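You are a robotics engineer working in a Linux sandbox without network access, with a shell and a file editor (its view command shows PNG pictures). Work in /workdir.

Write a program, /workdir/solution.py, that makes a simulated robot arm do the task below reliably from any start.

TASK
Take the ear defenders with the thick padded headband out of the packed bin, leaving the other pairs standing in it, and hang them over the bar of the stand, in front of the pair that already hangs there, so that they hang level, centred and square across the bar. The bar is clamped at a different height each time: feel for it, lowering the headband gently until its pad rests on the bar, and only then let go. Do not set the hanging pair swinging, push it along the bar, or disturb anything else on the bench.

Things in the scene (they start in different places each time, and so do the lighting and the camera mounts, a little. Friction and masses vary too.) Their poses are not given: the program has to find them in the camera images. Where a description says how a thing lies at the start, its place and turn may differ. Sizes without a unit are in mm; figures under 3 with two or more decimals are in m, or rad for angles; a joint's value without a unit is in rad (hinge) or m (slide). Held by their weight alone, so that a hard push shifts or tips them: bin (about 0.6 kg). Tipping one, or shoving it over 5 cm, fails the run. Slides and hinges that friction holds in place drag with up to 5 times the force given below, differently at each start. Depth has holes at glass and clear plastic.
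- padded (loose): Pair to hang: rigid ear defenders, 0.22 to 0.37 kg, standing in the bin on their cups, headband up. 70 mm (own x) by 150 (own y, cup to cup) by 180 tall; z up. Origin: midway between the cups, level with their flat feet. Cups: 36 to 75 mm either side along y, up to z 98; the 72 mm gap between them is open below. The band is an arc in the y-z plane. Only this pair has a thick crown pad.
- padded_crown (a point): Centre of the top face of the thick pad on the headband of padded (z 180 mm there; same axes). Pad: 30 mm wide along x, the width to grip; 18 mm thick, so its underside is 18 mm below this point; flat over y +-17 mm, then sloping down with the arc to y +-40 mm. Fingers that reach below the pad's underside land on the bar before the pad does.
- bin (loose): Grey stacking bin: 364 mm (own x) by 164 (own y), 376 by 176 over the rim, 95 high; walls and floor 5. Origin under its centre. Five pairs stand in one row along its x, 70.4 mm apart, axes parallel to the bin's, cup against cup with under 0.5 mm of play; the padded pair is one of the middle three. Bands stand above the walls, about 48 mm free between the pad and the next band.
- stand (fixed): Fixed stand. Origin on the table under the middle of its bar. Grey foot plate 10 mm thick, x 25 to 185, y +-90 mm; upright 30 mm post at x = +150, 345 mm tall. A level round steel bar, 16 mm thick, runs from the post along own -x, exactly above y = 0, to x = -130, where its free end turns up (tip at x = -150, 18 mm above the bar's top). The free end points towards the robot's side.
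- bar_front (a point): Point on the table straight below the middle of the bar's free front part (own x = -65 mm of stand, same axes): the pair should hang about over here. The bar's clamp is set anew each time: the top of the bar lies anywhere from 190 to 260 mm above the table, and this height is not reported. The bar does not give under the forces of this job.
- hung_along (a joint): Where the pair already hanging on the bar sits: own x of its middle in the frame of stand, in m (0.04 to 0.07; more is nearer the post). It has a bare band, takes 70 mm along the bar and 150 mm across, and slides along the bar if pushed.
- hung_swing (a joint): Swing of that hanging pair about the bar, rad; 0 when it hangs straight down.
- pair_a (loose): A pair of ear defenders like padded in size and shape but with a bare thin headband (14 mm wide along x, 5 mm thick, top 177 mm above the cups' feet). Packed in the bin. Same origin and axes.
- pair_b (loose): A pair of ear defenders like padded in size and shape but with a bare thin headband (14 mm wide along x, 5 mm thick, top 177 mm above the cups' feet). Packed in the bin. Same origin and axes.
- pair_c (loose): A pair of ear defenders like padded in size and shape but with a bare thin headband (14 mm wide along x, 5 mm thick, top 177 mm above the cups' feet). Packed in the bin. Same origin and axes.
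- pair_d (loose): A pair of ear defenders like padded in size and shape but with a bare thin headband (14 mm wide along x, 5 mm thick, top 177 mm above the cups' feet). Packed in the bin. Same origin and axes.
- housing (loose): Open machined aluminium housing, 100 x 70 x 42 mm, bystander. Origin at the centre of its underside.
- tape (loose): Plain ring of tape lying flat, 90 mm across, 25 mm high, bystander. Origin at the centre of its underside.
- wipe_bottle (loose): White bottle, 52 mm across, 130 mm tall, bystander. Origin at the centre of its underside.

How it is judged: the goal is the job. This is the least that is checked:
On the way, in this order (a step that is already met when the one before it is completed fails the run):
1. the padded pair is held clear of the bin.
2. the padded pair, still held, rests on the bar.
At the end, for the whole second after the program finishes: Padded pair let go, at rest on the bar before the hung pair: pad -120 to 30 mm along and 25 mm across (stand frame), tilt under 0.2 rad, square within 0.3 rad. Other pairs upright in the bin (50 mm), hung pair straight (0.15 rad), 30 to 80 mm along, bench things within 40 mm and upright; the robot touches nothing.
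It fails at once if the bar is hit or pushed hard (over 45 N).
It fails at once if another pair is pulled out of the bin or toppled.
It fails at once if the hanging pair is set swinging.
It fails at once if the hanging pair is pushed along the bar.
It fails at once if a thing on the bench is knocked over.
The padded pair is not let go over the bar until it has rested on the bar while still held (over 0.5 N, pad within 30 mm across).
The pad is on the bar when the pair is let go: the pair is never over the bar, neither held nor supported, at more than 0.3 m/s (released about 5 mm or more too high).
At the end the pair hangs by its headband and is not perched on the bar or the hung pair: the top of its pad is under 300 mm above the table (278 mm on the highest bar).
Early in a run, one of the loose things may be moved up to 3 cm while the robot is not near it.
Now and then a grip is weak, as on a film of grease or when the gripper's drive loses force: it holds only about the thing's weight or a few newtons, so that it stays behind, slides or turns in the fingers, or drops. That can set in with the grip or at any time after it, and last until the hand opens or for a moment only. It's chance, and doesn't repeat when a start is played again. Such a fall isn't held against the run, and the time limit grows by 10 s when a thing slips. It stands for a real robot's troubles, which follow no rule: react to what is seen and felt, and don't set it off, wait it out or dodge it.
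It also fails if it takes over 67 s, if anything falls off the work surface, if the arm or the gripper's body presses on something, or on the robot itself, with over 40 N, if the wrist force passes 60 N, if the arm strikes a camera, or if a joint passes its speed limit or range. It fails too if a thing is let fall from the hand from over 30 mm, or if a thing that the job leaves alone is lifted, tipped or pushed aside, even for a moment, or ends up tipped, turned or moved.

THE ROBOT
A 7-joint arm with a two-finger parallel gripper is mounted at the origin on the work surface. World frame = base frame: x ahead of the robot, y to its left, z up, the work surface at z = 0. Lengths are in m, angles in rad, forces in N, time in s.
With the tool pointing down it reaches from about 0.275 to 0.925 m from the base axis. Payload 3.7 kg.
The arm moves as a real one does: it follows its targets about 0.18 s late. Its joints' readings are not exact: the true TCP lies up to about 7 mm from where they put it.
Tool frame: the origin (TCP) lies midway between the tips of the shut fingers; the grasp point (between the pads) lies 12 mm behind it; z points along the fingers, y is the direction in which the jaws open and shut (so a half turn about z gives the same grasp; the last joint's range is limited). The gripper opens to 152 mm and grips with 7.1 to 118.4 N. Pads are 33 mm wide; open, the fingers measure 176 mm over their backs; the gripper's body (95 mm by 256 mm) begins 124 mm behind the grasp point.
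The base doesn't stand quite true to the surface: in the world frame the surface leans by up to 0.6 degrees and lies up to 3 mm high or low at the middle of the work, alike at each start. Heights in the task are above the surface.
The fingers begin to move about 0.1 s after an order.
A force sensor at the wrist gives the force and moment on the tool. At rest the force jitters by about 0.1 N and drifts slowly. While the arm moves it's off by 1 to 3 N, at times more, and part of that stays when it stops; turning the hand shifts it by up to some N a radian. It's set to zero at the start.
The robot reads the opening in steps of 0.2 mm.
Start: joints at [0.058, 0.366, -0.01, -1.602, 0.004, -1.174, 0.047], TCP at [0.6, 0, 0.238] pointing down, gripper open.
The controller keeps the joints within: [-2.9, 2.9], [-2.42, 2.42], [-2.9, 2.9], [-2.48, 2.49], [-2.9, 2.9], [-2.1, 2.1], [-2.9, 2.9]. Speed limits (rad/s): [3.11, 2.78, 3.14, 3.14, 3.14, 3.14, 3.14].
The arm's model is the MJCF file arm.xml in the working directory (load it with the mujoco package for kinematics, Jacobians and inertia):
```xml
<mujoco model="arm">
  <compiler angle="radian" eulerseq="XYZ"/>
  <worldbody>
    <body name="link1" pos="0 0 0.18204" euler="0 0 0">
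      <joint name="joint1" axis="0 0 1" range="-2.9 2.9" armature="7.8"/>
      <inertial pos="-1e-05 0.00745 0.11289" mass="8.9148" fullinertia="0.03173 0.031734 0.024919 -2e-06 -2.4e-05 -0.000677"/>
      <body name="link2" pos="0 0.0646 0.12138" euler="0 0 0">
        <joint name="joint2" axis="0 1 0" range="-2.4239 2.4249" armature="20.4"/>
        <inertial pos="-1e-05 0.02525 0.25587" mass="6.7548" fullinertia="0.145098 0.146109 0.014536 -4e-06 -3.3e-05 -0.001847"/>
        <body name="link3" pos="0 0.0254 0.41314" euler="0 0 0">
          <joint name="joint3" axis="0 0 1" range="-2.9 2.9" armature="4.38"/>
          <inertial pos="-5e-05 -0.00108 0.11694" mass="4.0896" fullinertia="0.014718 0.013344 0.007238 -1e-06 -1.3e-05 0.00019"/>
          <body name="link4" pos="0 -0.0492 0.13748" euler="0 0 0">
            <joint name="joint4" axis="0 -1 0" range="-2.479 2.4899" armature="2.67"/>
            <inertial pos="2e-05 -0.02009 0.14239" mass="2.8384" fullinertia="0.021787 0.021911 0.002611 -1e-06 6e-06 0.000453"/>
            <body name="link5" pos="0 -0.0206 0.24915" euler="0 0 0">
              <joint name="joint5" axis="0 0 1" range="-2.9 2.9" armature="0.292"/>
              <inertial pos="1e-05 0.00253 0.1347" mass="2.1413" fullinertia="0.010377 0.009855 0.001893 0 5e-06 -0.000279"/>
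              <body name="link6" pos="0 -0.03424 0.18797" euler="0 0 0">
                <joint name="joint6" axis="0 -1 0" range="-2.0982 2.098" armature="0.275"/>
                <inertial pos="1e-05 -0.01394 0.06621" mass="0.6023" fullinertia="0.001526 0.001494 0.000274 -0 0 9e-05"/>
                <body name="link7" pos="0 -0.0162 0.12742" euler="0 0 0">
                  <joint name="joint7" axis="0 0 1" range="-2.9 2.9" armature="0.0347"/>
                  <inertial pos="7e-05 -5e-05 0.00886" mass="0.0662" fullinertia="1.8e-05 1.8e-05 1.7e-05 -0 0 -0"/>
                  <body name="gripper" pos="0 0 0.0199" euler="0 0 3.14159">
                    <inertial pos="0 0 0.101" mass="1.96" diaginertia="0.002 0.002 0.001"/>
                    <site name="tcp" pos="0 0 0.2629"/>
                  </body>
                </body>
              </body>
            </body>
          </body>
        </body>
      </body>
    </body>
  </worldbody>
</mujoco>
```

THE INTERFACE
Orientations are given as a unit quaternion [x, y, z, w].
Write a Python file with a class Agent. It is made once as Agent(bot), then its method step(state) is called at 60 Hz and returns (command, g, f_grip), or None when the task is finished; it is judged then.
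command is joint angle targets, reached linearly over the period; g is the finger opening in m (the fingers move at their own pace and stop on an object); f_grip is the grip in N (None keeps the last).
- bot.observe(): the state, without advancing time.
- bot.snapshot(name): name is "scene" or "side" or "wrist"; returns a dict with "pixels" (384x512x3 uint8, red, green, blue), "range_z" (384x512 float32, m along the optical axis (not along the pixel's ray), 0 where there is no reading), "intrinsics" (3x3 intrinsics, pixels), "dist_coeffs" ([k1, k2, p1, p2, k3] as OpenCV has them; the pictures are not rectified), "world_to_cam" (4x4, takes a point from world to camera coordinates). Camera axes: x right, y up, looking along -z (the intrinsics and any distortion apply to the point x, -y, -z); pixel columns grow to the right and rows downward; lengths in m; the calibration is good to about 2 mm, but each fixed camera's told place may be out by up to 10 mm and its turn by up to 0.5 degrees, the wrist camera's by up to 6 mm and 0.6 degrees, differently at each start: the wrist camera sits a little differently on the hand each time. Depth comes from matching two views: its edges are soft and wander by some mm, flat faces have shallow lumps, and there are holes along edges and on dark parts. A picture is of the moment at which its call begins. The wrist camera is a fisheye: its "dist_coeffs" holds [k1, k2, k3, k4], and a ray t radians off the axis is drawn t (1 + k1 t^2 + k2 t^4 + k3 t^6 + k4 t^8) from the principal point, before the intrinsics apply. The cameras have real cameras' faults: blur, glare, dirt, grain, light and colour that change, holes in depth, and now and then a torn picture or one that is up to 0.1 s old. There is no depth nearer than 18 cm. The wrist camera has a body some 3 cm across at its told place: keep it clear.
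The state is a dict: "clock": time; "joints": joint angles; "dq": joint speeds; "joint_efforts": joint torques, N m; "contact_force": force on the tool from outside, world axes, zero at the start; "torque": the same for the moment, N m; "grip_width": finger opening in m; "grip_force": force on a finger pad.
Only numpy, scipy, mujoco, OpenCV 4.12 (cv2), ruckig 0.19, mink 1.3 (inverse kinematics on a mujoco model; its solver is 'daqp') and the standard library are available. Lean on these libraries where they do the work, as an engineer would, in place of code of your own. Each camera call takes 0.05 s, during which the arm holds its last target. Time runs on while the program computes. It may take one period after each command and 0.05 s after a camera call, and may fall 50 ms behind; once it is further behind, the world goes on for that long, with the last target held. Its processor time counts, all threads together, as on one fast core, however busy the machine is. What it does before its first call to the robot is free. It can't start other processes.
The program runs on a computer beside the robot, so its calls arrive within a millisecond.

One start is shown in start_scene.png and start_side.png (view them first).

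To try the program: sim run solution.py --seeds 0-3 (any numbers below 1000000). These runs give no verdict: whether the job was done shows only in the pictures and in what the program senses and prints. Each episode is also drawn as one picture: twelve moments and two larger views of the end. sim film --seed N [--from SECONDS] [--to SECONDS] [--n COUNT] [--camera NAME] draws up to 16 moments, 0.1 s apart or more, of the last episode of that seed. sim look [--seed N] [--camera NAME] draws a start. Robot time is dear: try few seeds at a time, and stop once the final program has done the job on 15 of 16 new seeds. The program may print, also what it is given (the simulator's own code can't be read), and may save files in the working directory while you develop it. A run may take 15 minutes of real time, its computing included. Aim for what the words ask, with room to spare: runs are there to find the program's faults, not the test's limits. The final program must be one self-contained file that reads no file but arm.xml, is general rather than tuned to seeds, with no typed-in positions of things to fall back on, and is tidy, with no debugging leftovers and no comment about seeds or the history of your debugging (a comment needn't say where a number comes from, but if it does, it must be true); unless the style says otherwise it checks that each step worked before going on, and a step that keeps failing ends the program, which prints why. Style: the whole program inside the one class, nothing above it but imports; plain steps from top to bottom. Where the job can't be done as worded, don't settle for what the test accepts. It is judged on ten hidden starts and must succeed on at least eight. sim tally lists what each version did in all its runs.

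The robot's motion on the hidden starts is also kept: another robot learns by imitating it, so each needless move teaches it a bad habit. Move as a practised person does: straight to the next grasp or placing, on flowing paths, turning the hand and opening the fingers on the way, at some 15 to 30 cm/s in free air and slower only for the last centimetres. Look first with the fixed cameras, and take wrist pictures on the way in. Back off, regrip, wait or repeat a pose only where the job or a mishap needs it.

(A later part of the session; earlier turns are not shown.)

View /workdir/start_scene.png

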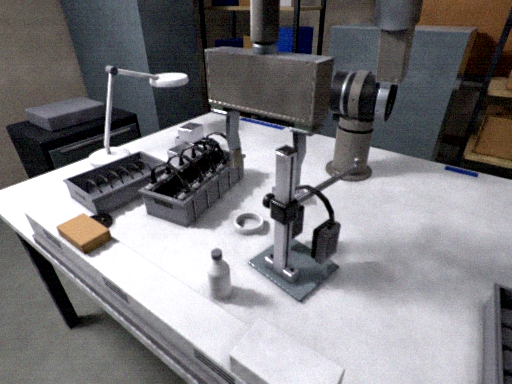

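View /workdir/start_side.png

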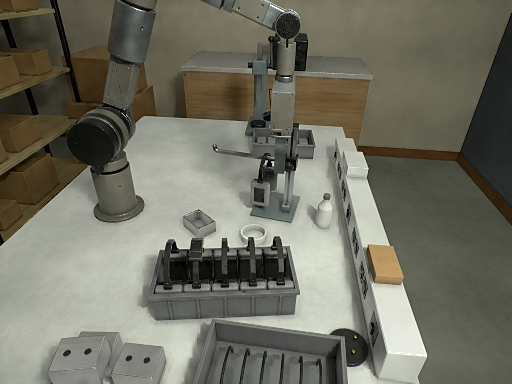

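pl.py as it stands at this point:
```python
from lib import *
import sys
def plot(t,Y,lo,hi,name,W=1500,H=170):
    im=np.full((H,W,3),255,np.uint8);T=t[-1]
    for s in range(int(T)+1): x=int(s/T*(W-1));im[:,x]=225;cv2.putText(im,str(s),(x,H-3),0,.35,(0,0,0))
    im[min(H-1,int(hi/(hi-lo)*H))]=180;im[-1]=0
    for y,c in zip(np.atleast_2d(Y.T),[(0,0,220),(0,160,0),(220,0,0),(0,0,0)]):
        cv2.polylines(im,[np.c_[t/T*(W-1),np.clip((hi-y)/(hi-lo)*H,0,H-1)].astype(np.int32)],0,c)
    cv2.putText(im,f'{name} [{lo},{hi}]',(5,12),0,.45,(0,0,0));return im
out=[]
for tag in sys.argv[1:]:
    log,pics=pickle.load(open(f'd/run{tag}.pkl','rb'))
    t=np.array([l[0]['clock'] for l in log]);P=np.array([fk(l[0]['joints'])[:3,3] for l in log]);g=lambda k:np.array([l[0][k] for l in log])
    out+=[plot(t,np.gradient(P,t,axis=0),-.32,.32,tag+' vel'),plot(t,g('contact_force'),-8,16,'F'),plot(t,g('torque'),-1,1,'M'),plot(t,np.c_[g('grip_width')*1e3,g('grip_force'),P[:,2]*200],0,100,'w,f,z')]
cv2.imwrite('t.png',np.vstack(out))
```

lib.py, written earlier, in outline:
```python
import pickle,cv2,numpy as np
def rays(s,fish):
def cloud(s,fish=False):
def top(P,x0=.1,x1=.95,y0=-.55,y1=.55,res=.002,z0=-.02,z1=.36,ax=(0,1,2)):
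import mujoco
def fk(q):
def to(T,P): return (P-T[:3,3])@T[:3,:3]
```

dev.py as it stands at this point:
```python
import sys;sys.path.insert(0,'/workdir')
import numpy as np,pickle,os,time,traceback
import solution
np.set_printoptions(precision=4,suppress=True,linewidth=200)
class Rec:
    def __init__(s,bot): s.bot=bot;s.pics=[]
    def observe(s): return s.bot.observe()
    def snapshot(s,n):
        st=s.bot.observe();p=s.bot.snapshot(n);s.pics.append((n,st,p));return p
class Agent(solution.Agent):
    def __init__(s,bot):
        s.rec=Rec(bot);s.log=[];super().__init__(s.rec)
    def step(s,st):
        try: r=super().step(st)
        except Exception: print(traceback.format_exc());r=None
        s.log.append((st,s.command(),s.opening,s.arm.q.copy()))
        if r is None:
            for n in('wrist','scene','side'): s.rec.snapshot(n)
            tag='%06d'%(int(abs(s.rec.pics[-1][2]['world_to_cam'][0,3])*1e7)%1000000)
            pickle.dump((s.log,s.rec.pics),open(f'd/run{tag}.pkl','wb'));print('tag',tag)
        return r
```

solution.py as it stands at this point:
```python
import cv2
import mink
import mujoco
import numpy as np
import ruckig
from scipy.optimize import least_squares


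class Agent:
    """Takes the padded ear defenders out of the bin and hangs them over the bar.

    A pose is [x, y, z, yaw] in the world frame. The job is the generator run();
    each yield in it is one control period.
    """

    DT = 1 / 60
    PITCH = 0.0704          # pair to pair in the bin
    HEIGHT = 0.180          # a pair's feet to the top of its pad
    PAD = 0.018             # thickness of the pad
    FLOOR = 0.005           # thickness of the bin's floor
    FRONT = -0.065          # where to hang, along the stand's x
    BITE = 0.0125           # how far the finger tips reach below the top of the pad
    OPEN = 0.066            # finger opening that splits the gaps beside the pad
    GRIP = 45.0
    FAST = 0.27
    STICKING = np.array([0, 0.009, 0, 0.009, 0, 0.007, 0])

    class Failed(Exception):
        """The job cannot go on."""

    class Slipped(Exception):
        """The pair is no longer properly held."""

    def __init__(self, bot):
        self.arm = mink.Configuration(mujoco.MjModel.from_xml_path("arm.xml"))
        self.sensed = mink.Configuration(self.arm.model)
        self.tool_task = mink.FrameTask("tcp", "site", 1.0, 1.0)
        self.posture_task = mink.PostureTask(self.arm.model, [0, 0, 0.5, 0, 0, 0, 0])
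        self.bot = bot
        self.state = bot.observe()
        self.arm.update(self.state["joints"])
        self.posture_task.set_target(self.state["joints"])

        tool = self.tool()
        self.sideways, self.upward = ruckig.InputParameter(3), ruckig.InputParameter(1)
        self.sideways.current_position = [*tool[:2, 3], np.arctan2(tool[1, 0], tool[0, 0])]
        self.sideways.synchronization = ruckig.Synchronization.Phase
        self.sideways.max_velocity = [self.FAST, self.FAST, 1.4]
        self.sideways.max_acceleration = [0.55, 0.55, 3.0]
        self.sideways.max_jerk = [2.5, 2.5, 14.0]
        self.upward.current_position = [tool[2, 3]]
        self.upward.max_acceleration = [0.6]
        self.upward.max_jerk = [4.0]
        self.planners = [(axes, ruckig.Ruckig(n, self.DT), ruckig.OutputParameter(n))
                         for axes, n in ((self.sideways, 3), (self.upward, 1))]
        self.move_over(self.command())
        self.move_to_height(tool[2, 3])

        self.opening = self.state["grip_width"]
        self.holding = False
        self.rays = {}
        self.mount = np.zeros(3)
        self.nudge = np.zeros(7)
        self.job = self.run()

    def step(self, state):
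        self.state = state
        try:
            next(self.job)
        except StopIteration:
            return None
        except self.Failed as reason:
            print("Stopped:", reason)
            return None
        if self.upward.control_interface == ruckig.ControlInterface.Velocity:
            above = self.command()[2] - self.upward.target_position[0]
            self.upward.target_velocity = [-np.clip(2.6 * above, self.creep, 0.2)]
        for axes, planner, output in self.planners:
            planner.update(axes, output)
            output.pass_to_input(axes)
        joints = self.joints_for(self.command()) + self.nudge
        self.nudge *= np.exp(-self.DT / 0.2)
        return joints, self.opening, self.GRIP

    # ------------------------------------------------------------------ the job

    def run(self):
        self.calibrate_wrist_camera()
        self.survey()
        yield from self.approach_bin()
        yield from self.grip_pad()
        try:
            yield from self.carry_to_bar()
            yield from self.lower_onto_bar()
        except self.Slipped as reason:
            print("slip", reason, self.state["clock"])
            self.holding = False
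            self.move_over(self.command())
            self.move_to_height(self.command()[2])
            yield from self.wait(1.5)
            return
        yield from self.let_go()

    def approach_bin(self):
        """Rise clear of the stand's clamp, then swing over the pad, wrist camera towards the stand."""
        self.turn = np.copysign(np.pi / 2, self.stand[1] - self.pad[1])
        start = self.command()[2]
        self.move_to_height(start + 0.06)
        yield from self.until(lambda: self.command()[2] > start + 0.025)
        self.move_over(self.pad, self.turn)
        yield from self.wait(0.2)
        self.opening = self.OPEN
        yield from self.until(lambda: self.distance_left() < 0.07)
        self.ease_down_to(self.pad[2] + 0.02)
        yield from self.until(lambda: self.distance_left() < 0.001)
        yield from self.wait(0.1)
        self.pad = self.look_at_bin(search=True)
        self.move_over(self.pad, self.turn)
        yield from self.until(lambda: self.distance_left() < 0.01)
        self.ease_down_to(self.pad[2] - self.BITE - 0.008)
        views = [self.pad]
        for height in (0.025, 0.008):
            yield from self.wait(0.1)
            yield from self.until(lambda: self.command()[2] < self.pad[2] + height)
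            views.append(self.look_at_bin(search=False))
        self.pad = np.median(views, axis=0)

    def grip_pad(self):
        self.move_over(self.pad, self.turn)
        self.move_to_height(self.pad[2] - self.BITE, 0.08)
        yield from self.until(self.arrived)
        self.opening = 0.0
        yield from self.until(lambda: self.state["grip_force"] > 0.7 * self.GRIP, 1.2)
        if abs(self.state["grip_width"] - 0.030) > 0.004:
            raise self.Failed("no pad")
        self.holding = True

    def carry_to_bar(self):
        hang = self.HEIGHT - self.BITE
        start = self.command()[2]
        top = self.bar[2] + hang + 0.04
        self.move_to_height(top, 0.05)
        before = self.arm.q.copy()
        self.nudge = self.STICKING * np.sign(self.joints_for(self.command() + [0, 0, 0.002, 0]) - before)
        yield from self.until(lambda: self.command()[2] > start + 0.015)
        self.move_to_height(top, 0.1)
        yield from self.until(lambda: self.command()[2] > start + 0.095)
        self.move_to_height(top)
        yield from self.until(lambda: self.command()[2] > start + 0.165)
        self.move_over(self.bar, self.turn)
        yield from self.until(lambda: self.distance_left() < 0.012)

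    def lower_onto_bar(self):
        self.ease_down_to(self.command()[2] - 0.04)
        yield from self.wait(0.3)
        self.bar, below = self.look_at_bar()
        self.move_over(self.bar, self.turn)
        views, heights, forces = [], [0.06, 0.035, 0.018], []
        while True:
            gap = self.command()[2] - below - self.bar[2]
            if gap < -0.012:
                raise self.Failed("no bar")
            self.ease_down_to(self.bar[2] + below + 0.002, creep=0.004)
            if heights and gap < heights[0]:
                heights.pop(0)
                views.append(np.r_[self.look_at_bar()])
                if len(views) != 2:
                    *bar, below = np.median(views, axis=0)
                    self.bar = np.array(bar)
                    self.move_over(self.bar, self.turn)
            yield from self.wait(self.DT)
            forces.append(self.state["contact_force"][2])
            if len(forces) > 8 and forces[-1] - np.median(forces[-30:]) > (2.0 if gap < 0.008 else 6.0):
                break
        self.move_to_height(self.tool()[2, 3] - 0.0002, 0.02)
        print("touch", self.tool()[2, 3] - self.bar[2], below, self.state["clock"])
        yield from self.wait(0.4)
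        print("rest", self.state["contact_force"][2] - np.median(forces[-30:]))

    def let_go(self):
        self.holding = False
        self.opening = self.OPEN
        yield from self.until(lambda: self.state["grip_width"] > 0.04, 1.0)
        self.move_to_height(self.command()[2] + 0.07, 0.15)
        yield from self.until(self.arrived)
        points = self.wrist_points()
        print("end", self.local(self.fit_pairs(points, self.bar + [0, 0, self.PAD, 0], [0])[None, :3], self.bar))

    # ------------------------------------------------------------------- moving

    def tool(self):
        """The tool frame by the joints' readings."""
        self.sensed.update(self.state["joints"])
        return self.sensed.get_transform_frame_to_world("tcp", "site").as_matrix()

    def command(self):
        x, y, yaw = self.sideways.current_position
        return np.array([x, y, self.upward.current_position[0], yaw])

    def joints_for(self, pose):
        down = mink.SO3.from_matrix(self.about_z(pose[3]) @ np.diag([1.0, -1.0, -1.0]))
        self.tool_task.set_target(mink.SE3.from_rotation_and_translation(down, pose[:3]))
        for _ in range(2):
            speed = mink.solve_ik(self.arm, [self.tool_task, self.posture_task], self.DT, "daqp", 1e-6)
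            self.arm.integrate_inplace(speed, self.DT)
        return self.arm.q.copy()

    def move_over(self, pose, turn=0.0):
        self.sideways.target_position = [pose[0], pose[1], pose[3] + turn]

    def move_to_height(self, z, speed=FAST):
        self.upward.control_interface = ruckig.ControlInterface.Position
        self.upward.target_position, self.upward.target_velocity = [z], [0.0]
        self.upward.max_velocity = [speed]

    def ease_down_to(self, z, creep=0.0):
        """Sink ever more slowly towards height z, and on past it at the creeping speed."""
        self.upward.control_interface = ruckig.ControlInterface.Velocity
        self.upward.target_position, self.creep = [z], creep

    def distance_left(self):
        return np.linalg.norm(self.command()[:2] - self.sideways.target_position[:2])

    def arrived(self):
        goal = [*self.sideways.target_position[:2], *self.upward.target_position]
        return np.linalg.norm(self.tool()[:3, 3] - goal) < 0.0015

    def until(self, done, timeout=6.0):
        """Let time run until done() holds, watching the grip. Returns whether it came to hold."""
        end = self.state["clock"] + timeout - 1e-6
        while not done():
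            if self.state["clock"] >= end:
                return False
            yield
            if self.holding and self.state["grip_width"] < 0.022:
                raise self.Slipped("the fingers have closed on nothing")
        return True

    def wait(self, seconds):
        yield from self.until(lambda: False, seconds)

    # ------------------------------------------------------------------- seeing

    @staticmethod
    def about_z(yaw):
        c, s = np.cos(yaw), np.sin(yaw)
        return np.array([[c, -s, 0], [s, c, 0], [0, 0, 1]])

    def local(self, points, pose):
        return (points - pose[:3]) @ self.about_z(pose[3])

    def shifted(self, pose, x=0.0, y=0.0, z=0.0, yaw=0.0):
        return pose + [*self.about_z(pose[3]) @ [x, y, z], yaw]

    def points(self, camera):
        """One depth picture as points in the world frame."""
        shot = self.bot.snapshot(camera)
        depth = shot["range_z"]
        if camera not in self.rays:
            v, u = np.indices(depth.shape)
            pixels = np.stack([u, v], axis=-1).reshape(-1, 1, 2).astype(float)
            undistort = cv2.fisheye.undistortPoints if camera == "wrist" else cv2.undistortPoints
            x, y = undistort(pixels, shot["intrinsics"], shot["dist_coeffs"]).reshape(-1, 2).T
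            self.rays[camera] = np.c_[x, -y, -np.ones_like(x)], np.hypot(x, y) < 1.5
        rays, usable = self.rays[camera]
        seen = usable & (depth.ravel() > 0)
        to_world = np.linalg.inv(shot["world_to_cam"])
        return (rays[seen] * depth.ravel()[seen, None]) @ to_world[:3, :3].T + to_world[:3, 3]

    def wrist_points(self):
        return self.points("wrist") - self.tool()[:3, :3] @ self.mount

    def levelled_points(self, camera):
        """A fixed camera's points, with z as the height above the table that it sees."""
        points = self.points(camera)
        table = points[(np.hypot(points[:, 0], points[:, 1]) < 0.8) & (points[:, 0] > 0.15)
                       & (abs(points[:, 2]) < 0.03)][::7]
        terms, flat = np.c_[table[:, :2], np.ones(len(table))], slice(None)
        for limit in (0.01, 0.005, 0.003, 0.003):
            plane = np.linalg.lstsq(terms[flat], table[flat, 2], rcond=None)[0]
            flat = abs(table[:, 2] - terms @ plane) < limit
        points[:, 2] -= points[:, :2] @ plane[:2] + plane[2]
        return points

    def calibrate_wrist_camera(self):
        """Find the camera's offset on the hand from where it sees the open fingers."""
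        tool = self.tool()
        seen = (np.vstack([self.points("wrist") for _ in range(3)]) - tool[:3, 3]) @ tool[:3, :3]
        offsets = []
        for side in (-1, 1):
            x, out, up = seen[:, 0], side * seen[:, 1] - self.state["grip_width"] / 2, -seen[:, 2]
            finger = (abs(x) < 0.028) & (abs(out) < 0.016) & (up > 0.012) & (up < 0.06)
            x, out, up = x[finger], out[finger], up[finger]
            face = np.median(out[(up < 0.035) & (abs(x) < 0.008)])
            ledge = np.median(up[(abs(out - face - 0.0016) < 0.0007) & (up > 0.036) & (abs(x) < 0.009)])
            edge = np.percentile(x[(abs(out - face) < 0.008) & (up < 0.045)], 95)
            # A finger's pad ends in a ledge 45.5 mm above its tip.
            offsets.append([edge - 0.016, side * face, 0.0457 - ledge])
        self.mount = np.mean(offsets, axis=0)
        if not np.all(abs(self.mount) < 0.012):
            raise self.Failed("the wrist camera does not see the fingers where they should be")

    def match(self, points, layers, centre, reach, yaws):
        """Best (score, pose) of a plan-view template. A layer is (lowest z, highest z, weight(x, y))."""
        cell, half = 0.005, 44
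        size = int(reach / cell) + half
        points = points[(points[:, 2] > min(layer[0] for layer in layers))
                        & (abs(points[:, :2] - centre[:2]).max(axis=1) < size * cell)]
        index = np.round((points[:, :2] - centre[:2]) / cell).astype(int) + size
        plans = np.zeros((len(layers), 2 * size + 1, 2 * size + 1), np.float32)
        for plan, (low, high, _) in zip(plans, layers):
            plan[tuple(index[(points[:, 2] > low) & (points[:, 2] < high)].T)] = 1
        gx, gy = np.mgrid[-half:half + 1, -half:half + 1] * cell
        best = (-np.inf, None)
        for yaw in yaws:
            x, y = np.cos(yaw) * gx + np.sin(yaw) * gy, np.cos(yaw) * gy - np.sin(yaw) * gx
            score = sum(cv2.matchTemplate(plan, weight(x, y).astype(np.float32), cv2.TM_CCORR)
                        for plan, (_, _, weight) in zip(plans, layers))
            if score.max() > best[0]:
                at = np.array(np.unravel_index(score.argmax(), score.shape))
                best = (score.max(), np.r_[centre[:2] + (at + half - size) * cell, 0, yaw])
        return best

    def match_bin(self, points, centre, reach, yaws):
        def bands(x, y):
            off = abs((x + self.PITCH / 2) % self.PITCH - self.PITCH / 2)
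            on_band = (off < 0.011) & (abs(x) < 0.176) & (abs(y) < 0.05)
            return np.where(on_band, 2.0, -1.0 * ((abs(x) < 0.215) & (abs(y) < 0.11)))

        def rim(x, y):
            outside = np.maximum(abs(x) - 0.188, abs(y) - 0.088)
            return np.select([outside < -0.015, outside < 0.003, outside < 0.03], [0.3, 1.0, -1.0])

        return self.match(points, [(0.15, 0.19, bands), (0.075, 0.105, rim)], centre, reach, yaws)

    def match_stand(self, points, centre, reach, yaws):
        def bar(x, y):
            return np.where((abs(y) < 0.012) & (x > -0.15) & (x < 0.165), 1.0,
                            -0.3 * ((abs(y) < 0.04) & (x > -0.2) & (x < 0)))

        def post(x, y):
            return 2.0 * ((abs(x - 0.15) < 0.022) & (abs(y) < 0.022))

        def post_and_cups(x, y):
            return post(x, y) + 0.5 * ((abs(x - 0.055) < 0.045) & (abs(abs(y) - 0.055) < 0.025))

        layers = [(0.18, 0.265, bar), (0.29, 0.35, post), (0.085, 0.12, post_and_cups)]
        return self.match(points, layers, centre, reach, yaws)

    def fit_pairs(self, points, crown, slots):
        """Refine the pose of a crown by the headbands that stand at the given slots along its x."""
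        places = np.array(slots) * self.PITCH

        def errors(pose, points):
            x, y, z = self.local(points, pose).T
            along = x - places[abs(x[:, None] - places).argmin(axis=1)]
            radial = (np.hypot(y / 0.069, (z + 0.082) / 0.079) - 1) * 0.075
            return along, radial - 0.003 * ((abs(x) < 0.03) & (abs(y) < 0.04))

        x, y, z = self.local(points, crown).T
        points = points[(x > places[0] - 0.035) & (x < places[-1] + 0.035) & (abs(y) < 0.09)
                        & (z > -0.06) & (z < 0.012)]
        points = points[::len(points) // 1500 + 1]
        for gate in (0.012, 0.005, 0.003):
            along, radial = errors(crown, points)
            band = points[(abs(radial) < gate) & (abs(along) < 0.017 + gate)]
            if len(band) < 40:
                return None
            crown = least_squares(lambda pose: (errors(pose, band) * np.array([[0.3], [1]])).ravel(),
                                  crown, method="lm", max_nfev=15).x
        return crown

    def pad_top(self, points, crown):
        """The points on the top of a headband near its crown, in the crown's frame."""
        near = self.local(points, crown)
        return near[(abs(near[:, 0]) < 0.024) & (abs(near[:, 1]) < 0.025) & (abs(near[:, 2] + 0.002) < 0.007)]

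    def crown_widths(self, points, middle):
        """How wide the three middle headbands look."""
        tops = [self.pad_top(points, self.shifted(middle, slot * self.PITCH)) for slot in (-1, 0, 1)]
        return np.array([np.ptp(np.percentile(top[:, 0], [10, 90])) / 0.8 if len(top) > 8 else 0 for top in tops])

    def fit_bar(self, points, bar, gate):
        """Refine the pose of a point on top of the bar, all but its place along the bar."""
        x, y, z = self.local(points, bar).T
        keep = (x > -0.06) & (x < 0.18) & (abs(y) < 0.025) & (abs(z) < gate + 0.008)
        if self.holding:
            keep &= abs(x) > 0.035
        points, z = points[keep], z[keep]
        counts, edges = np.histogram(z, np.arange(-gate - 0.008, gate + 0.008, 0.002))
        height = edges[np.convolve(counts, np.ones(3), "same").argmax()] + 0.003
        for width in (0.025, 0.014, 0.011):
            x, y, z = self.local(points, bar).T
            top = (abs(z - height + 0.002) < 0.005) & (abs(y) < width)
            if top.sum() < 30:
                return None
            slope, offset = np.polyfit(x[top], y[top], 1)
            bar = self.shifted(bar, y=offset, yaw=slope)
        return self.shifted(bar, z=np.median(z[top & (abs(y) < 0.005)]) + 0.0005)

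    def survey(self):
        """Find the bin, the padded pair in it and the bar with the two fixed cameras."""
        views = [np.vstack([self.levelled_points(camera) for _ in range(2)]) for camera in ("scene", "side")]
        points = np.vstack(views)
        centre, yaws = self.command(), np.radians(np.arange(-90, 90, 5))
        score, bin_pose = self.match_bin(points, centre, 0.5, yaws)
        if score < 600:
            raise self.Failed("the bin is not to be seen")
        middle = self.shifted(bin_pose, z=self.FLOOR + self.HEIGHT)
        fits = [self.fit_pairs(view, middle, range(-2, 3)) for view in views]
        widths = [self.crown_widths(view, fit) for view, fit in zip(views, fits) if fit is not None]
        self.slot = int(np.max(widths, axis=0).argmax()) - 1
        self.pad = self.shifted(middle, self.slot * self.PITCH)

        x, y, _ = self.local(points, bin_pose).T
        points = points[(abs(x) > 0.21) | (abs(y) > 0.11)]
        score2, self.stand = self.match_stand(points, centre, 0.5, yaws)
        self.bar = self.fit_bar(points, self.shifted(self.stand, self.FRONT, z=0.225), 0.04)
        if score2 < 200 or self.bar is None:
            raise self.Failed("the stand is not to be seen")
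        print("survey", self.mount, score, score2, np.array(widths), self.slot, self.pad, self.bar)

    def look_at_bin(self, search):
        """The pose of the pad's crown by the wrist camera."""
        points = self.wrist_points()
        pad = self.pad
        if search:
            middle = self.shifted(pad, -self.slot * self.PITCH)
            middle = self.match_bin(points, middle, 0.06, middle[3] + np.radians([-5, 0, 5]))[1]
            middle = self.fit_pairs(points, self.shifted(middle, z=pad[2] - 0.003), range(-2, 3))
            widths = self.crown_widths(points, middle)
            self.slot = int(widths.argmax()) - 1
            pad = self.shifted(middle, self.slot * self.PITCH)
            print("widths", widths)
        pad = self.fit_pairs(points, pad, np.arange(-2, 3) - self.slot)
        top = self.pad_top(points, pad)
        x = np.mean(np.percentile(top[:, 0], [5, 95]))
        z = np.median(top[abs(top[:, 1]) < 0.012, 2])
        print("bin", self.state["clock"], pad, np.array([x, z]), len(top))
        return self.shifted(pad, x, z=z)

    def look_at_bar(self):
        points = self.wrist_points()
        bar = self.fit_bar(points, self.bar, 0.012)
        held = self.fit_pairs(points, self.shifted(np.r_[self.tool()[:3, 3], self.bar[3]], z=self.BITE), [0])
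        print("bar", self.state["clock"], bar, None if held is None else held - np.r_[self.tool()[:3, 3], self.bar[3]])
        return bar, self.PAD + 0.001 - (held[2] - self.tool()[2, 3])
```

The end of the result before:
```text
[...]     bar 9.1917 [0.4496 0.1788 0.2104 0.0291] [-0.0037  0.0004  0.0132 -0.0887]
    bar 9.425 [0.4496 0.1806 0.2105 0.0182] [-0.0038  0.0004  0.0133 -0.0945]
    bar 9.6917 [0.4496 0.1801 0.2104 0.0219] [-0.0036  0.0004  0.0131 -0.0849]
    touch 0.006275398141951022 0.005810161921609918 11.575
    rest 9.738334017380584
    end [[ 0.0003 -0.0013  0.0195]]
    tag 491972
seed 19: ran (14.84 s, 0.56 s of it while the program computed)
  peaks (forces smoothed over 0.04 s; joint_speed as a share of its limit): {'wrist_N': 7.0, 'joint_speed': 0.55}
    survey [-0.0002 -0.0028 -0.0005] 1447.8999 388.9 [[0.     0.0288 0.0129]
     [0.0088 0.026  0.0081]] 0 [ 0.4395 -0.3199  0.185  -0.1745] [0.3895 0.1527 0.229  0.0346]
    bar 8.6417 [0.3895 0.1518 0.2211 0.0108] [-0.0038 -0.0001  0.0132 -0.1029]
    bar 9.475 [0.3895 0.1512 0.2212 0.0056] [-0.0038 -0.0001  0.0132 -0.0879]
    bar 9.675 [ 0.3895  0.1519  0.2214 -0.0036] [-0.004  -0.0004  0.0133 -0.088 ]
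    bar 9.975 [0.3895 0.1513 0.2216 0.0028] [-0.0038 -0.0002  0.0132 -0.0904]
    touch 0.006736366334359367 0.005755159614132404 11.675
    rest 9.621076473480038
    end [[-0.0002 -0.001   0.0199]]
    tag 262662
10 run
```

```bash
cd /workdir; python pl.py 205105 499793; python - <<'E'
from lib import *
np.set_printoptions(precision=2,suppress=True,linewidth=200)
log,pics=pickle.load(open('d/run205105.pkl','rb'))
for st,c,o,q in log:
    if 4.4<st['clock']<5.3: print(round(st['clock'],2),round(c[2]*1e3,1),round(fk(st['joints'])[2,3]*1e3,1),st['grip_width'],round(st['grip_force'],1),st['contact_force'],st['torque'])
E
ls pics
```

View /workdir/t.png

```text
4.42 165.4 165.6 0.029670000000000002 45.3 [ 2.03 -0.25 -2.4 ] [-0.02 -0.39  0.01]
4.43 165.4 165.6 0.029670000000000002 45.0 [0.25 0.41 0.14] [ 0.09 -0.1   0.  ]
4.45 165.5 165.6 0.029670000000000002 45.0 [ 0.18  0.41 -0.1 ] [ 0.09 -0.08  0.01]
4.47 165.6 165.6 0.029670000000000002 45.0 [0.08 0.5  0.6 ] [ 0.12 -0.04  0.01]
4.48 165.8 165.6 0.029670000000000002 45.0 [ 0.01  0.58 -0.01] [ 0.11 -0.06  0.01]
4.5 166.1 165.6 0.029670000000000002 45.0 [0.07 0.47 0.22] [ 0.11 -0.05  0.01]
4.52 166.5 165.6 0.029670000000000002 45.0 [0.35 0.49 0.14] [ 0.11 -0.07  0.01]
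4.53 167.0 165.6 0.029670000000000002 45.0 [0.16 0.37 0.43] [ 0.11 -0.05  0.  ]
4.55 167.6 165.6 0.029670000000000002 45.0 [0.19 0.55 0.15] [ 0.11 -0.06  0.01]
4.57 168.3 165.6 0.029670000000000002 45.0 [0.12 0.49 0.27] [ 0.11 -0.05  0.01]
4.58 169.0 165.6 0.029670000000000002 45.0 [0.17 0.34 0.15] [ 0.11 -0.06  0.01]
4.6 169.8 165.6 0.029670000000000002 45.0 [0.28 0.4  0.26] [ 0.11 -0.05  0.01]
4.62 170.7 165.6 0.029670000000000002 38.3 [-0.73  0.25  0.53] [0.09 0.1  0.  ]
4.63 171.5 165.6 0.0299 31.6 [ 0.14  0.05 -0.63] [0.06 0.1  0.  ]
4.65 172.3 165.6 0.0299 28.7 [ 0.14  0.03 -0.83] [0.   0.11 0.01]
4.67 173.2 165.6 0.0299 27.4 [ 0.48 -0.07 -1.14] [-0.02 -0.02  0.  ]
4.68 174.0 165.6 0.0299 26.8 [ 1.16 -0.81  0.06] [-0.12 -0.23 -0.  ]
4.7 174.8 165.7 0.0299 26.5 [ 1.24 -0.64  0.61] [-0.13 -0.27  0.01]
4.72 175.7 165.7 0.0299 26.4 [ 0.89 -0.12  0.11] [-0.08 -0.24  0.01]
4.73 176.5 165.7 0.0299 26.3 [ 0.65 -0.17 -2.42] [-0.05 -0.2   0.02]
4.75 177.3 165.9 0.0299 26.3 [-0.27  0.68 -3.54] [ 0.02 -0.11  0.02]
4.77 178.2 166.1 0.0299 26.3 [ 0.24  0.6  -3.43] [-0.02 -0.21  0.02]
4.78 179.0 166.5 0.0299 26.3 [ 0.81  0.26 -3.46] [-0.01 -0.26  0.02]
4.8 179.8 167.0 0.0299 26.3 [ 1.45  0.13 -3.03] [-0.01 -0.28  0.02]
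4.82 180.7 167.7 0.0299 26.3 [ 1.56  0.27 -2.81] [-0.   -0.25  0.02]
4.83 181.5 168.4 0.0299 26.3 [ 1.37  0.6  -3.5 ] [ 0.01 -0.18  0.04]
4.85 182.4 169.3 0.0299 26.3 [ 1.39 -0.38 -3.21] [-0.01 -0.14  0.03]
4.87 183.2 170.2 0.029670000000000002 26.3 [ 1.15 -0.46 -3.4 ] [ 0.   -0.09  0.01]
4.88 184.2 171.2 0.029670000000000002 26.2 [ 0.41 -0.32 -3.75] [ 0.01 -0.06  0.  ]
4.9 185.2 172.2 0.029670000000000002 26.2 [ 0.3  -0.04 -3.51] [ 0.01 -0.03  0.  ]
4.92 186.3 173.3 0.029670000000000002 26.2 [ 0.14  0.25 -3.45] [ 0.01 -0.03  0.  ]
4.93 187.6 174.4 0.02944 26.1 [ 0.39 -0.19 -3.43] [ 0.02 -0.03  0.01]
4.95 188.9 175.5 0.02852 24.3 [ 0.79 -0.51 -2.1 ] [ 0.03 -0.04  0.02]
4.97 190.3 176.8 0.022770000000000002 14.9 [-3.38  0.45 24.29] [0.23 1.04 0.03]
4.98 191.9 178.2 0.0161 0.0 [-1.43 -0.07  2.86] [0.02 0.18 0.01]
5.0 193.5 179.3 0.01127 0.0 [ 0.73 -0.7  -2.33] [-0.04 -0.08  0.01]
5.02 195.1 180.6 0.00805 0.0 [ 0.71  0.25 -0.88] [ 0.03 -0.07  0.01]
5.03 196.7 181.8 0.005520000000000001 0.0 [1.06 0.33 0.31] [ 0.03 -0.07  0.01]
5.05 198.4 182.9 0.00391 0.0 [ 0.49 -0.64 -1.05] [-0.02 -0.03  0.01]
5.07 200.1 184.1 0.0027600000000000003 0.0 [ 0.12  0.18 -1.39] [-0.01  0.01  0.01]
5.08 201.7 185.4 0.00184 0.0 [ 0.8   1.06 -0.6 ] [ 0.04 -0.02  0.01]
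5.1 203.3 186.6 0.0013800000000000002 0.0 [ 0.63  1.13 -0.77] [ 0.05 -0.01  0.02]
5.12 204.8 187.9 0.00092 0.0 [-0.42  0.55 -0.01] [ 0.01 -0.    0.01]
5.13 206.2 189.3 0.0006900000000000001 0.0 [ 0.24 -0.26  0.4 ] [-0.    0.01  0.02]
5.15 207.5 190.7 0.00046 0.0 [0.43 0.54 0.33] [ 0.02 -0.    0.01]
5.17 208.7 192.1 0.00046 0.0 [0.44 0.44 0.93] [ 0.05 -0.01  0.02]
5.18 209.8 193.6 0.00046 0.0 [ 0.37  0.2  -0.18] [ 0.02 -0.01  0.01]
5.2 210.7 195.1 0.00046 0.0 [-0.34 -0.07  0.1 ] [0.02 0.   0.01]
5.22 211.4 196.6 0.00046 0.0 [-0.77 -0.32  0.15] [0.02 0.01 0.01]
5.23 212.0 198.1 0.00046 0.0 [-0.38 -0.03  0.41] [ 0.04 -0.01  0.02]
5.25 212.4 199.6 0.00046 0.0 [ 0.13 -0.09  0.4 ] [ 0.03 -0.01  0.01]
5.27 212.6 201.1 0.00046 0.0 [ 0.13 -0.44 -0.2 ] [ 0.   -0.02  0.01]
5.28 212.7 202.5 0.00046 0.0 [-0.41  0.34 -0.42] [0.   0.01 0.01]
film_10_0.png
film_10_5.png
film_12_0.png
film_12_5.png
film_16_0.png
film_16_1.png
film_16_2.png
film_16_3.png
film_26_10.png
film_26_11.png
film_26_12.png
film_26_13.png
film_26_14.png
film_26_15.png
film_26_16.png
film_26_17.png
film_26_18.png
film_26_19.png
part_0_0.png
```

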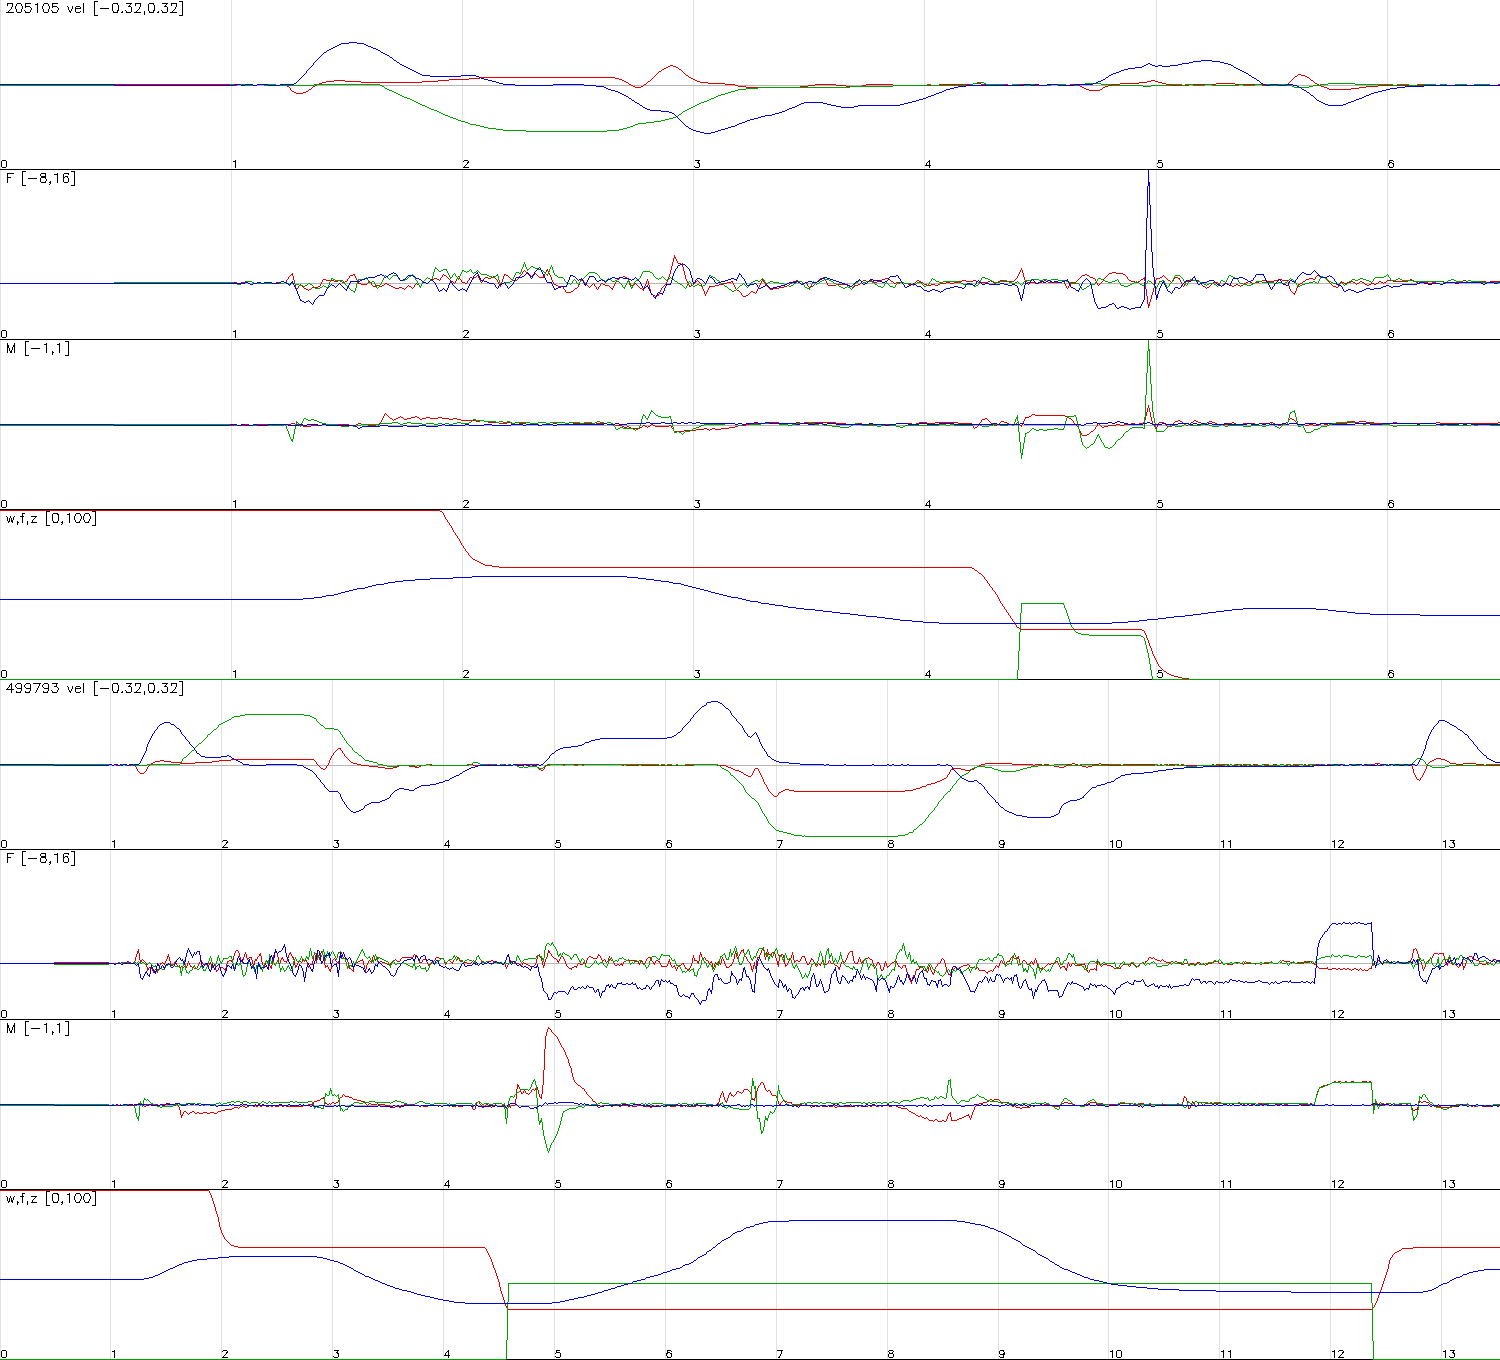

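```bash
cd /workdir; python - <<'E'
s=open('solution.py').read()
s=s.replace('''            self.move_over(self.command())
            self.move_to_height(self.command()[2])
            yield from self.wait(1.5)
''','''            self.opening = self.OPEN
            here = self.command()
            self.move_over(here)
            self.move_to_height(here[2] + 0.02)
            yield from self.wait(1.0)
            yield from self.until(self.arrived)
''')
open('solution.py','w').write(s)
E
cat > drop.py <<'E'
import sys;sys.path.insert(0,'/workdir')
import dev,os,json
class Agent(dev.Agent):
    def __init__(s,bot):
        super().__init__(bot)
        s.t0=None;s.when=None
        s.plan=json.load(open('plan.json'))
        for i,w in enumerate(s.plan):
            try: os.mkdir(f'lock/{i}');s.when=w;break
            except FileExistsError: pass
        print('drop at',s.when)
    def step(s,st):
        r=super().step(st)
        if s.holding and s.t0 is None: s.t0=st['clock']
        if r is not None and s.t0:
            w,d=s.when if isinstance(s.when,list) else (s.when,.2)
            if w<st['clock']-s.t0<w+d: return r[0],.033,r[2]
        return r
E
echo '[1.2,1.7,2.2,2.6,2.9,3.2,3.6,4.6]' > plan.json; rm -rf lock; mkdir lock; sim run drop.py --seeds 20-27 | grep -E "^seed|drop|slip|tag|peaks|Error"
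```

```text
seed 20: ran (8.94 s, 0.68 s of it while the program computed)
  peaks (forces smoothed over 0.04 s; joint_speed as a share of its limit): {'wrist_N': 5.1, 'joint_speed': 0.6}
    drop at 1.2
    slip the fingers have closed on nothing 6.125
    tag 244677
seed 21: ran (10.26 s, 0.59 s of it while the program computed)
  peaks (forces smoothed over 0.04 s; joint_speed as a share of its limit): {'wrist_N': 4.26, 'joint_speed': 0.57}
    drop at 2.2
    slip the fingers have closed on nothing 7.1417
    tag 394453
seed 22: ran (9.88 s, 0.65 s of it while the program computed)
  peaks (forces smoothed over 0.04 s; joint_speed as a share of its limit): {'wrist_N': 4.62, 'joint_speed': 0.51}
    drop at 1.7
    slip the fingers have closed on nothing 6.5333
    tag 346357
seed 23: ran (10.64 s, 0.61 s of it while the program computed)
  peaks (forces smoothed over 0.04 s; joint_speed as a share of its limit): {'wrist_N': 4.8, 'joint_speed': 0.5}
    drop at 2.6
    slip the fingers have closed on nothing 7.475
    tag 072997
seed 24: ran (10.95 s, 0.65 s of it while the program computed)
  peaks (forces smoothed over 0.04 s; joint_speed as a share of its limit): {'wrist_N': 4.19, 'joint_speed': 0.57}
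    drop at 2.9
    slip the fingers have closed on nothing 7.8333
    tag 409725
seed 25: ran (10.51 s, 0.59 s of it while the program computed)
  peaks (forces smoothed over 0.04 s; joint_speed as a share of its limit): {'wrist_N': 4.28, 'joint_speed': 0.49}
    drop at 3.2
    slip the fingers have closed on nothing 7.975
    tag 610984
seed 26: ran (9.94 s, 0.56 s of it while the program computed)
  peaks (forces smoothed over 0.04 s; joint_speed as a share of its limit): {'wrist_N': 3.89, 'joint_speed': 0.58}
    drop at 3.6
    TypeError: 'NoneType' object is not subscriptable
    tag 503123
seed 27: ran (10.7 s, 0.53 s of it while the program computed)
  peaks (forces smoothed over 0.04 s; joint_speed as a share of its limit): {'wrist_N': 3.81, 'joint_speed': 0.56}
    drop at 4.6
    TypeError: 'NoneType' object is not subscriptable
    tag 397921
seed 20 drawn, picture: /workdir/pics/film_34_20.png
seed 21 drawn, picture: /workdir/pics/film_34_21.png
seed 22 drawn, picture: /workdir/pics/film_34_22.png
seed 23 drawn, picture: /workdir/pics/film_34_23.png
seed 24 drawn, picture: /workdir/pics/film_34_24.png
seed 25 drawn, picture: /workdir/pics/film_34_25.png
seed 26 drawn, picture: /workdir/pics/film_34_26.png
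seed 27 drawn, picture: /workdir/pics/film_34_27.png
```

```bash
cd /workdir; cat > ends.py <<'E'
from lib import *
import sys
rows=[]
for tag in sys.argv[1:]:
    log,pics=pickle.load(open(f'd/run{tag}.pkl','rb'));w,sc,si=[p[2] for p in pics[-3:]]
    n=lambda p:np.clip(255*(p[...,::-1]/np.percentile(p,98))**.7,0,255).astype(np.uint8)
    rows.append(np.hstack([n(sc['pixels'][80:330,100:480]),n(si['pixels'][80:330,130:380]),top(cloud(w,1)[0],x0=.2,x1=.75,y0=-.45,y1=.45,res=.0036,z1=.3)[:250]]))
if len(rows)%2: rows.append(rows[0]*0)
cv2.imwrite('t.png',cv2.resize(np.vstack([np.hstack(rows[i:i+2]) for i in range(0,len(rows),2)]),None,fx=1.2,fy=1.2))
E
python ends.py 244677 346357 394453 072997 409725 610984 503123 397921
```

View /workdir/t.png

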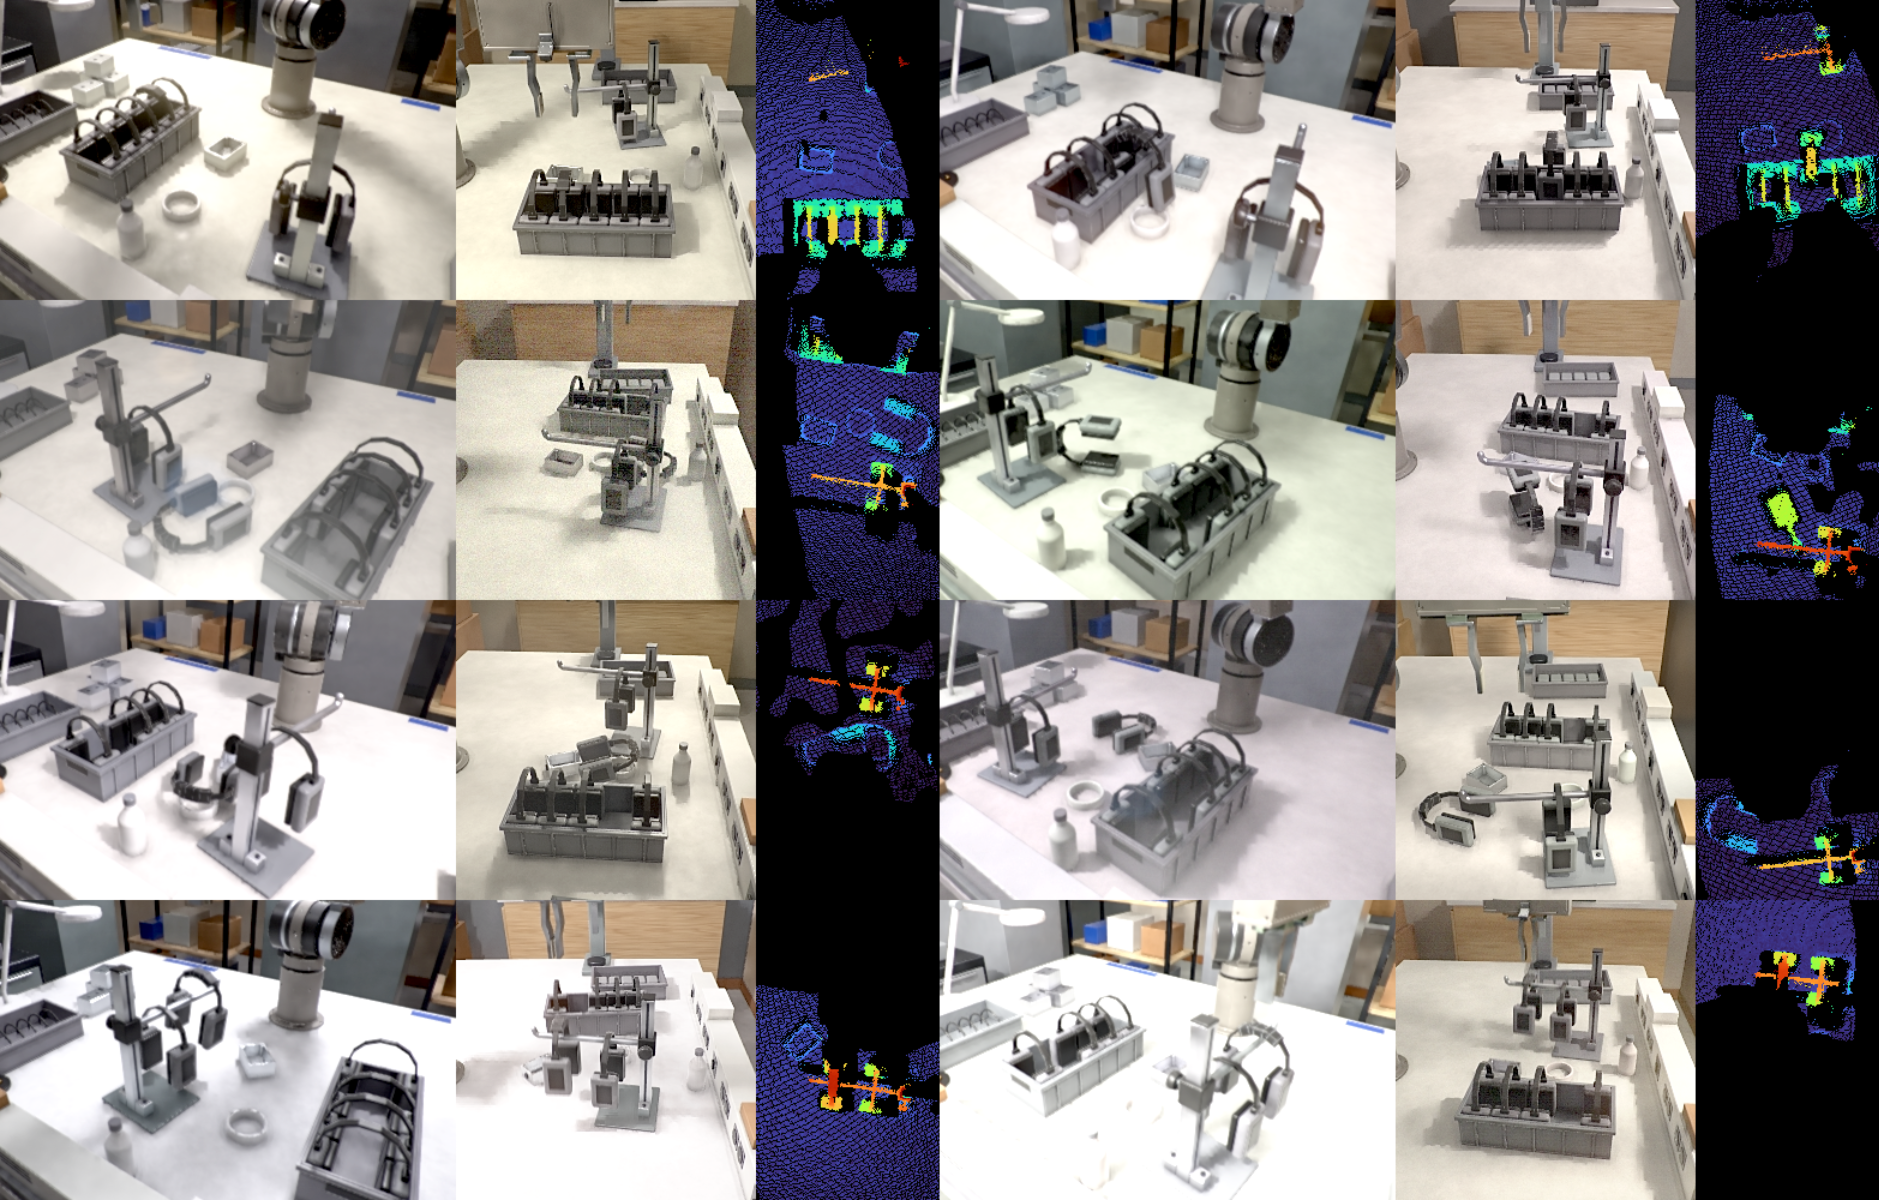

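```bash
cd /workdir; python - <<'E'
from lib import *
import glob
np.set_printoptions(precision=2,suppress=True,linewidth=200)
for f in sorted(glob.glob('d/run*.pkl')):
    log,pics=pickle.load(open(f,'rb'))
    F=np.array([l[0]['grip_force'] for l in log]);O=np.array([l[2] for l in log]);W=np.array([l[0]['grip_width'] for l in log])
    m=(F>0)&(O==0);i=np.where(m)[0][3:-4]
    M=np.array([l[0]['torque'] for l in log])[i[:90]]
    print(f,len(i),F[i].min().round(1),W[i].min(),W[i].max(),abs(M).max(0))
E
```

```text
d/run072997.pkl 157 44.9 0.029670000000000002 0.029670000000000002 [0.29 0.81 0.08]
d/run193491.pkl 422 44.8 0.0299 0.0299 [0.27 0.83 0.09]
d/run205105.pkl 28 26.2 0.029670000000000002 0.0299 [0.13 0.28 0.04]
d/run244677.pkl 73 45.0 0.029670000000000002 0.029670000000000002 [0.17 1.26 0.09]
d/run262662.pkl 436 44.8 0.029670000000000002 0.029670000000000002 [0.23 0.81 0.14]
d/run305219.pkl 504 44.8 0.029670000000000002 0.029670000000000002 [0.29 1.85 0.34]
d/run346357.pkl 103 45.0 0.029670000000000002 0.029670000000000002 [0.12 0.87 0.04]
d/run383792.pkl 469 45.0 0.029670000000000002 0.029670000000000002 [0.25 0.42 0.06]
d/run394453.pkl 134 44.9 0.029670000000000002 0.029670000000000002 [0.26 0.8  0.1 ]
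d/run397921.pkl 275 43.8 0.029670000000000002 0.029670000000000002 [0.37 0.39 0.06]
d/run405512.pkl 424 45.0 0.029670000000000002 0.029670000000000002 [0.19 0.68 0.07]
d/run405894.pkl 436 44.9 0.029670000000000002 0.029670000000000002 [0.16 0.87 0.03]
d/run409725.pkl 175 45.0 0.029670000000000002 0.029670000000000002 [0.38 0.68 0.07]
d/run411643.pkl 457 45.0 0.029670000000000002 0.029670000000000002 [0.22 0.74 0.11]
d/run417461.pkl 443 44.9 0.029670000000000002 0.029670000000000002 [0.5  1.01 0.12]
d/run442139.pkl 482 45.0 0.029670000000000002 0.029670000000000002 [0.21 0.93 0.16]
d/run466966.pkl 494 44.9 0.029670000000000002 0.029670000000000002 [0.26 0.39 0.1 ]
d/run491972.pkl 443 44.8 0.029670000000000002 0.029670000000000002 [0.23 1.07 0.21]
d/run499793.pkl 443 44.9 0.029670000000000002 0.029670000000000002 [0.91 0.56 0.04]
d/run503123.pkl 219 44.9 0.029670000000000002 0.029670000000000002 [0.2  0.77 0.1 ]
d/run593065.pkl 456 44.9 0.029670000000000002 0.029670000000000002 [0.18 0.69 0.12]
d/run610984.pkl 194 44.9 0.029670000000000002 0.029670000000000002 [0.35 0.85 0.03]
d/run623700.pkl 476 45.0 0.029670000000000002 0.029670000000000002 [0.22 0.61 0.05]
```

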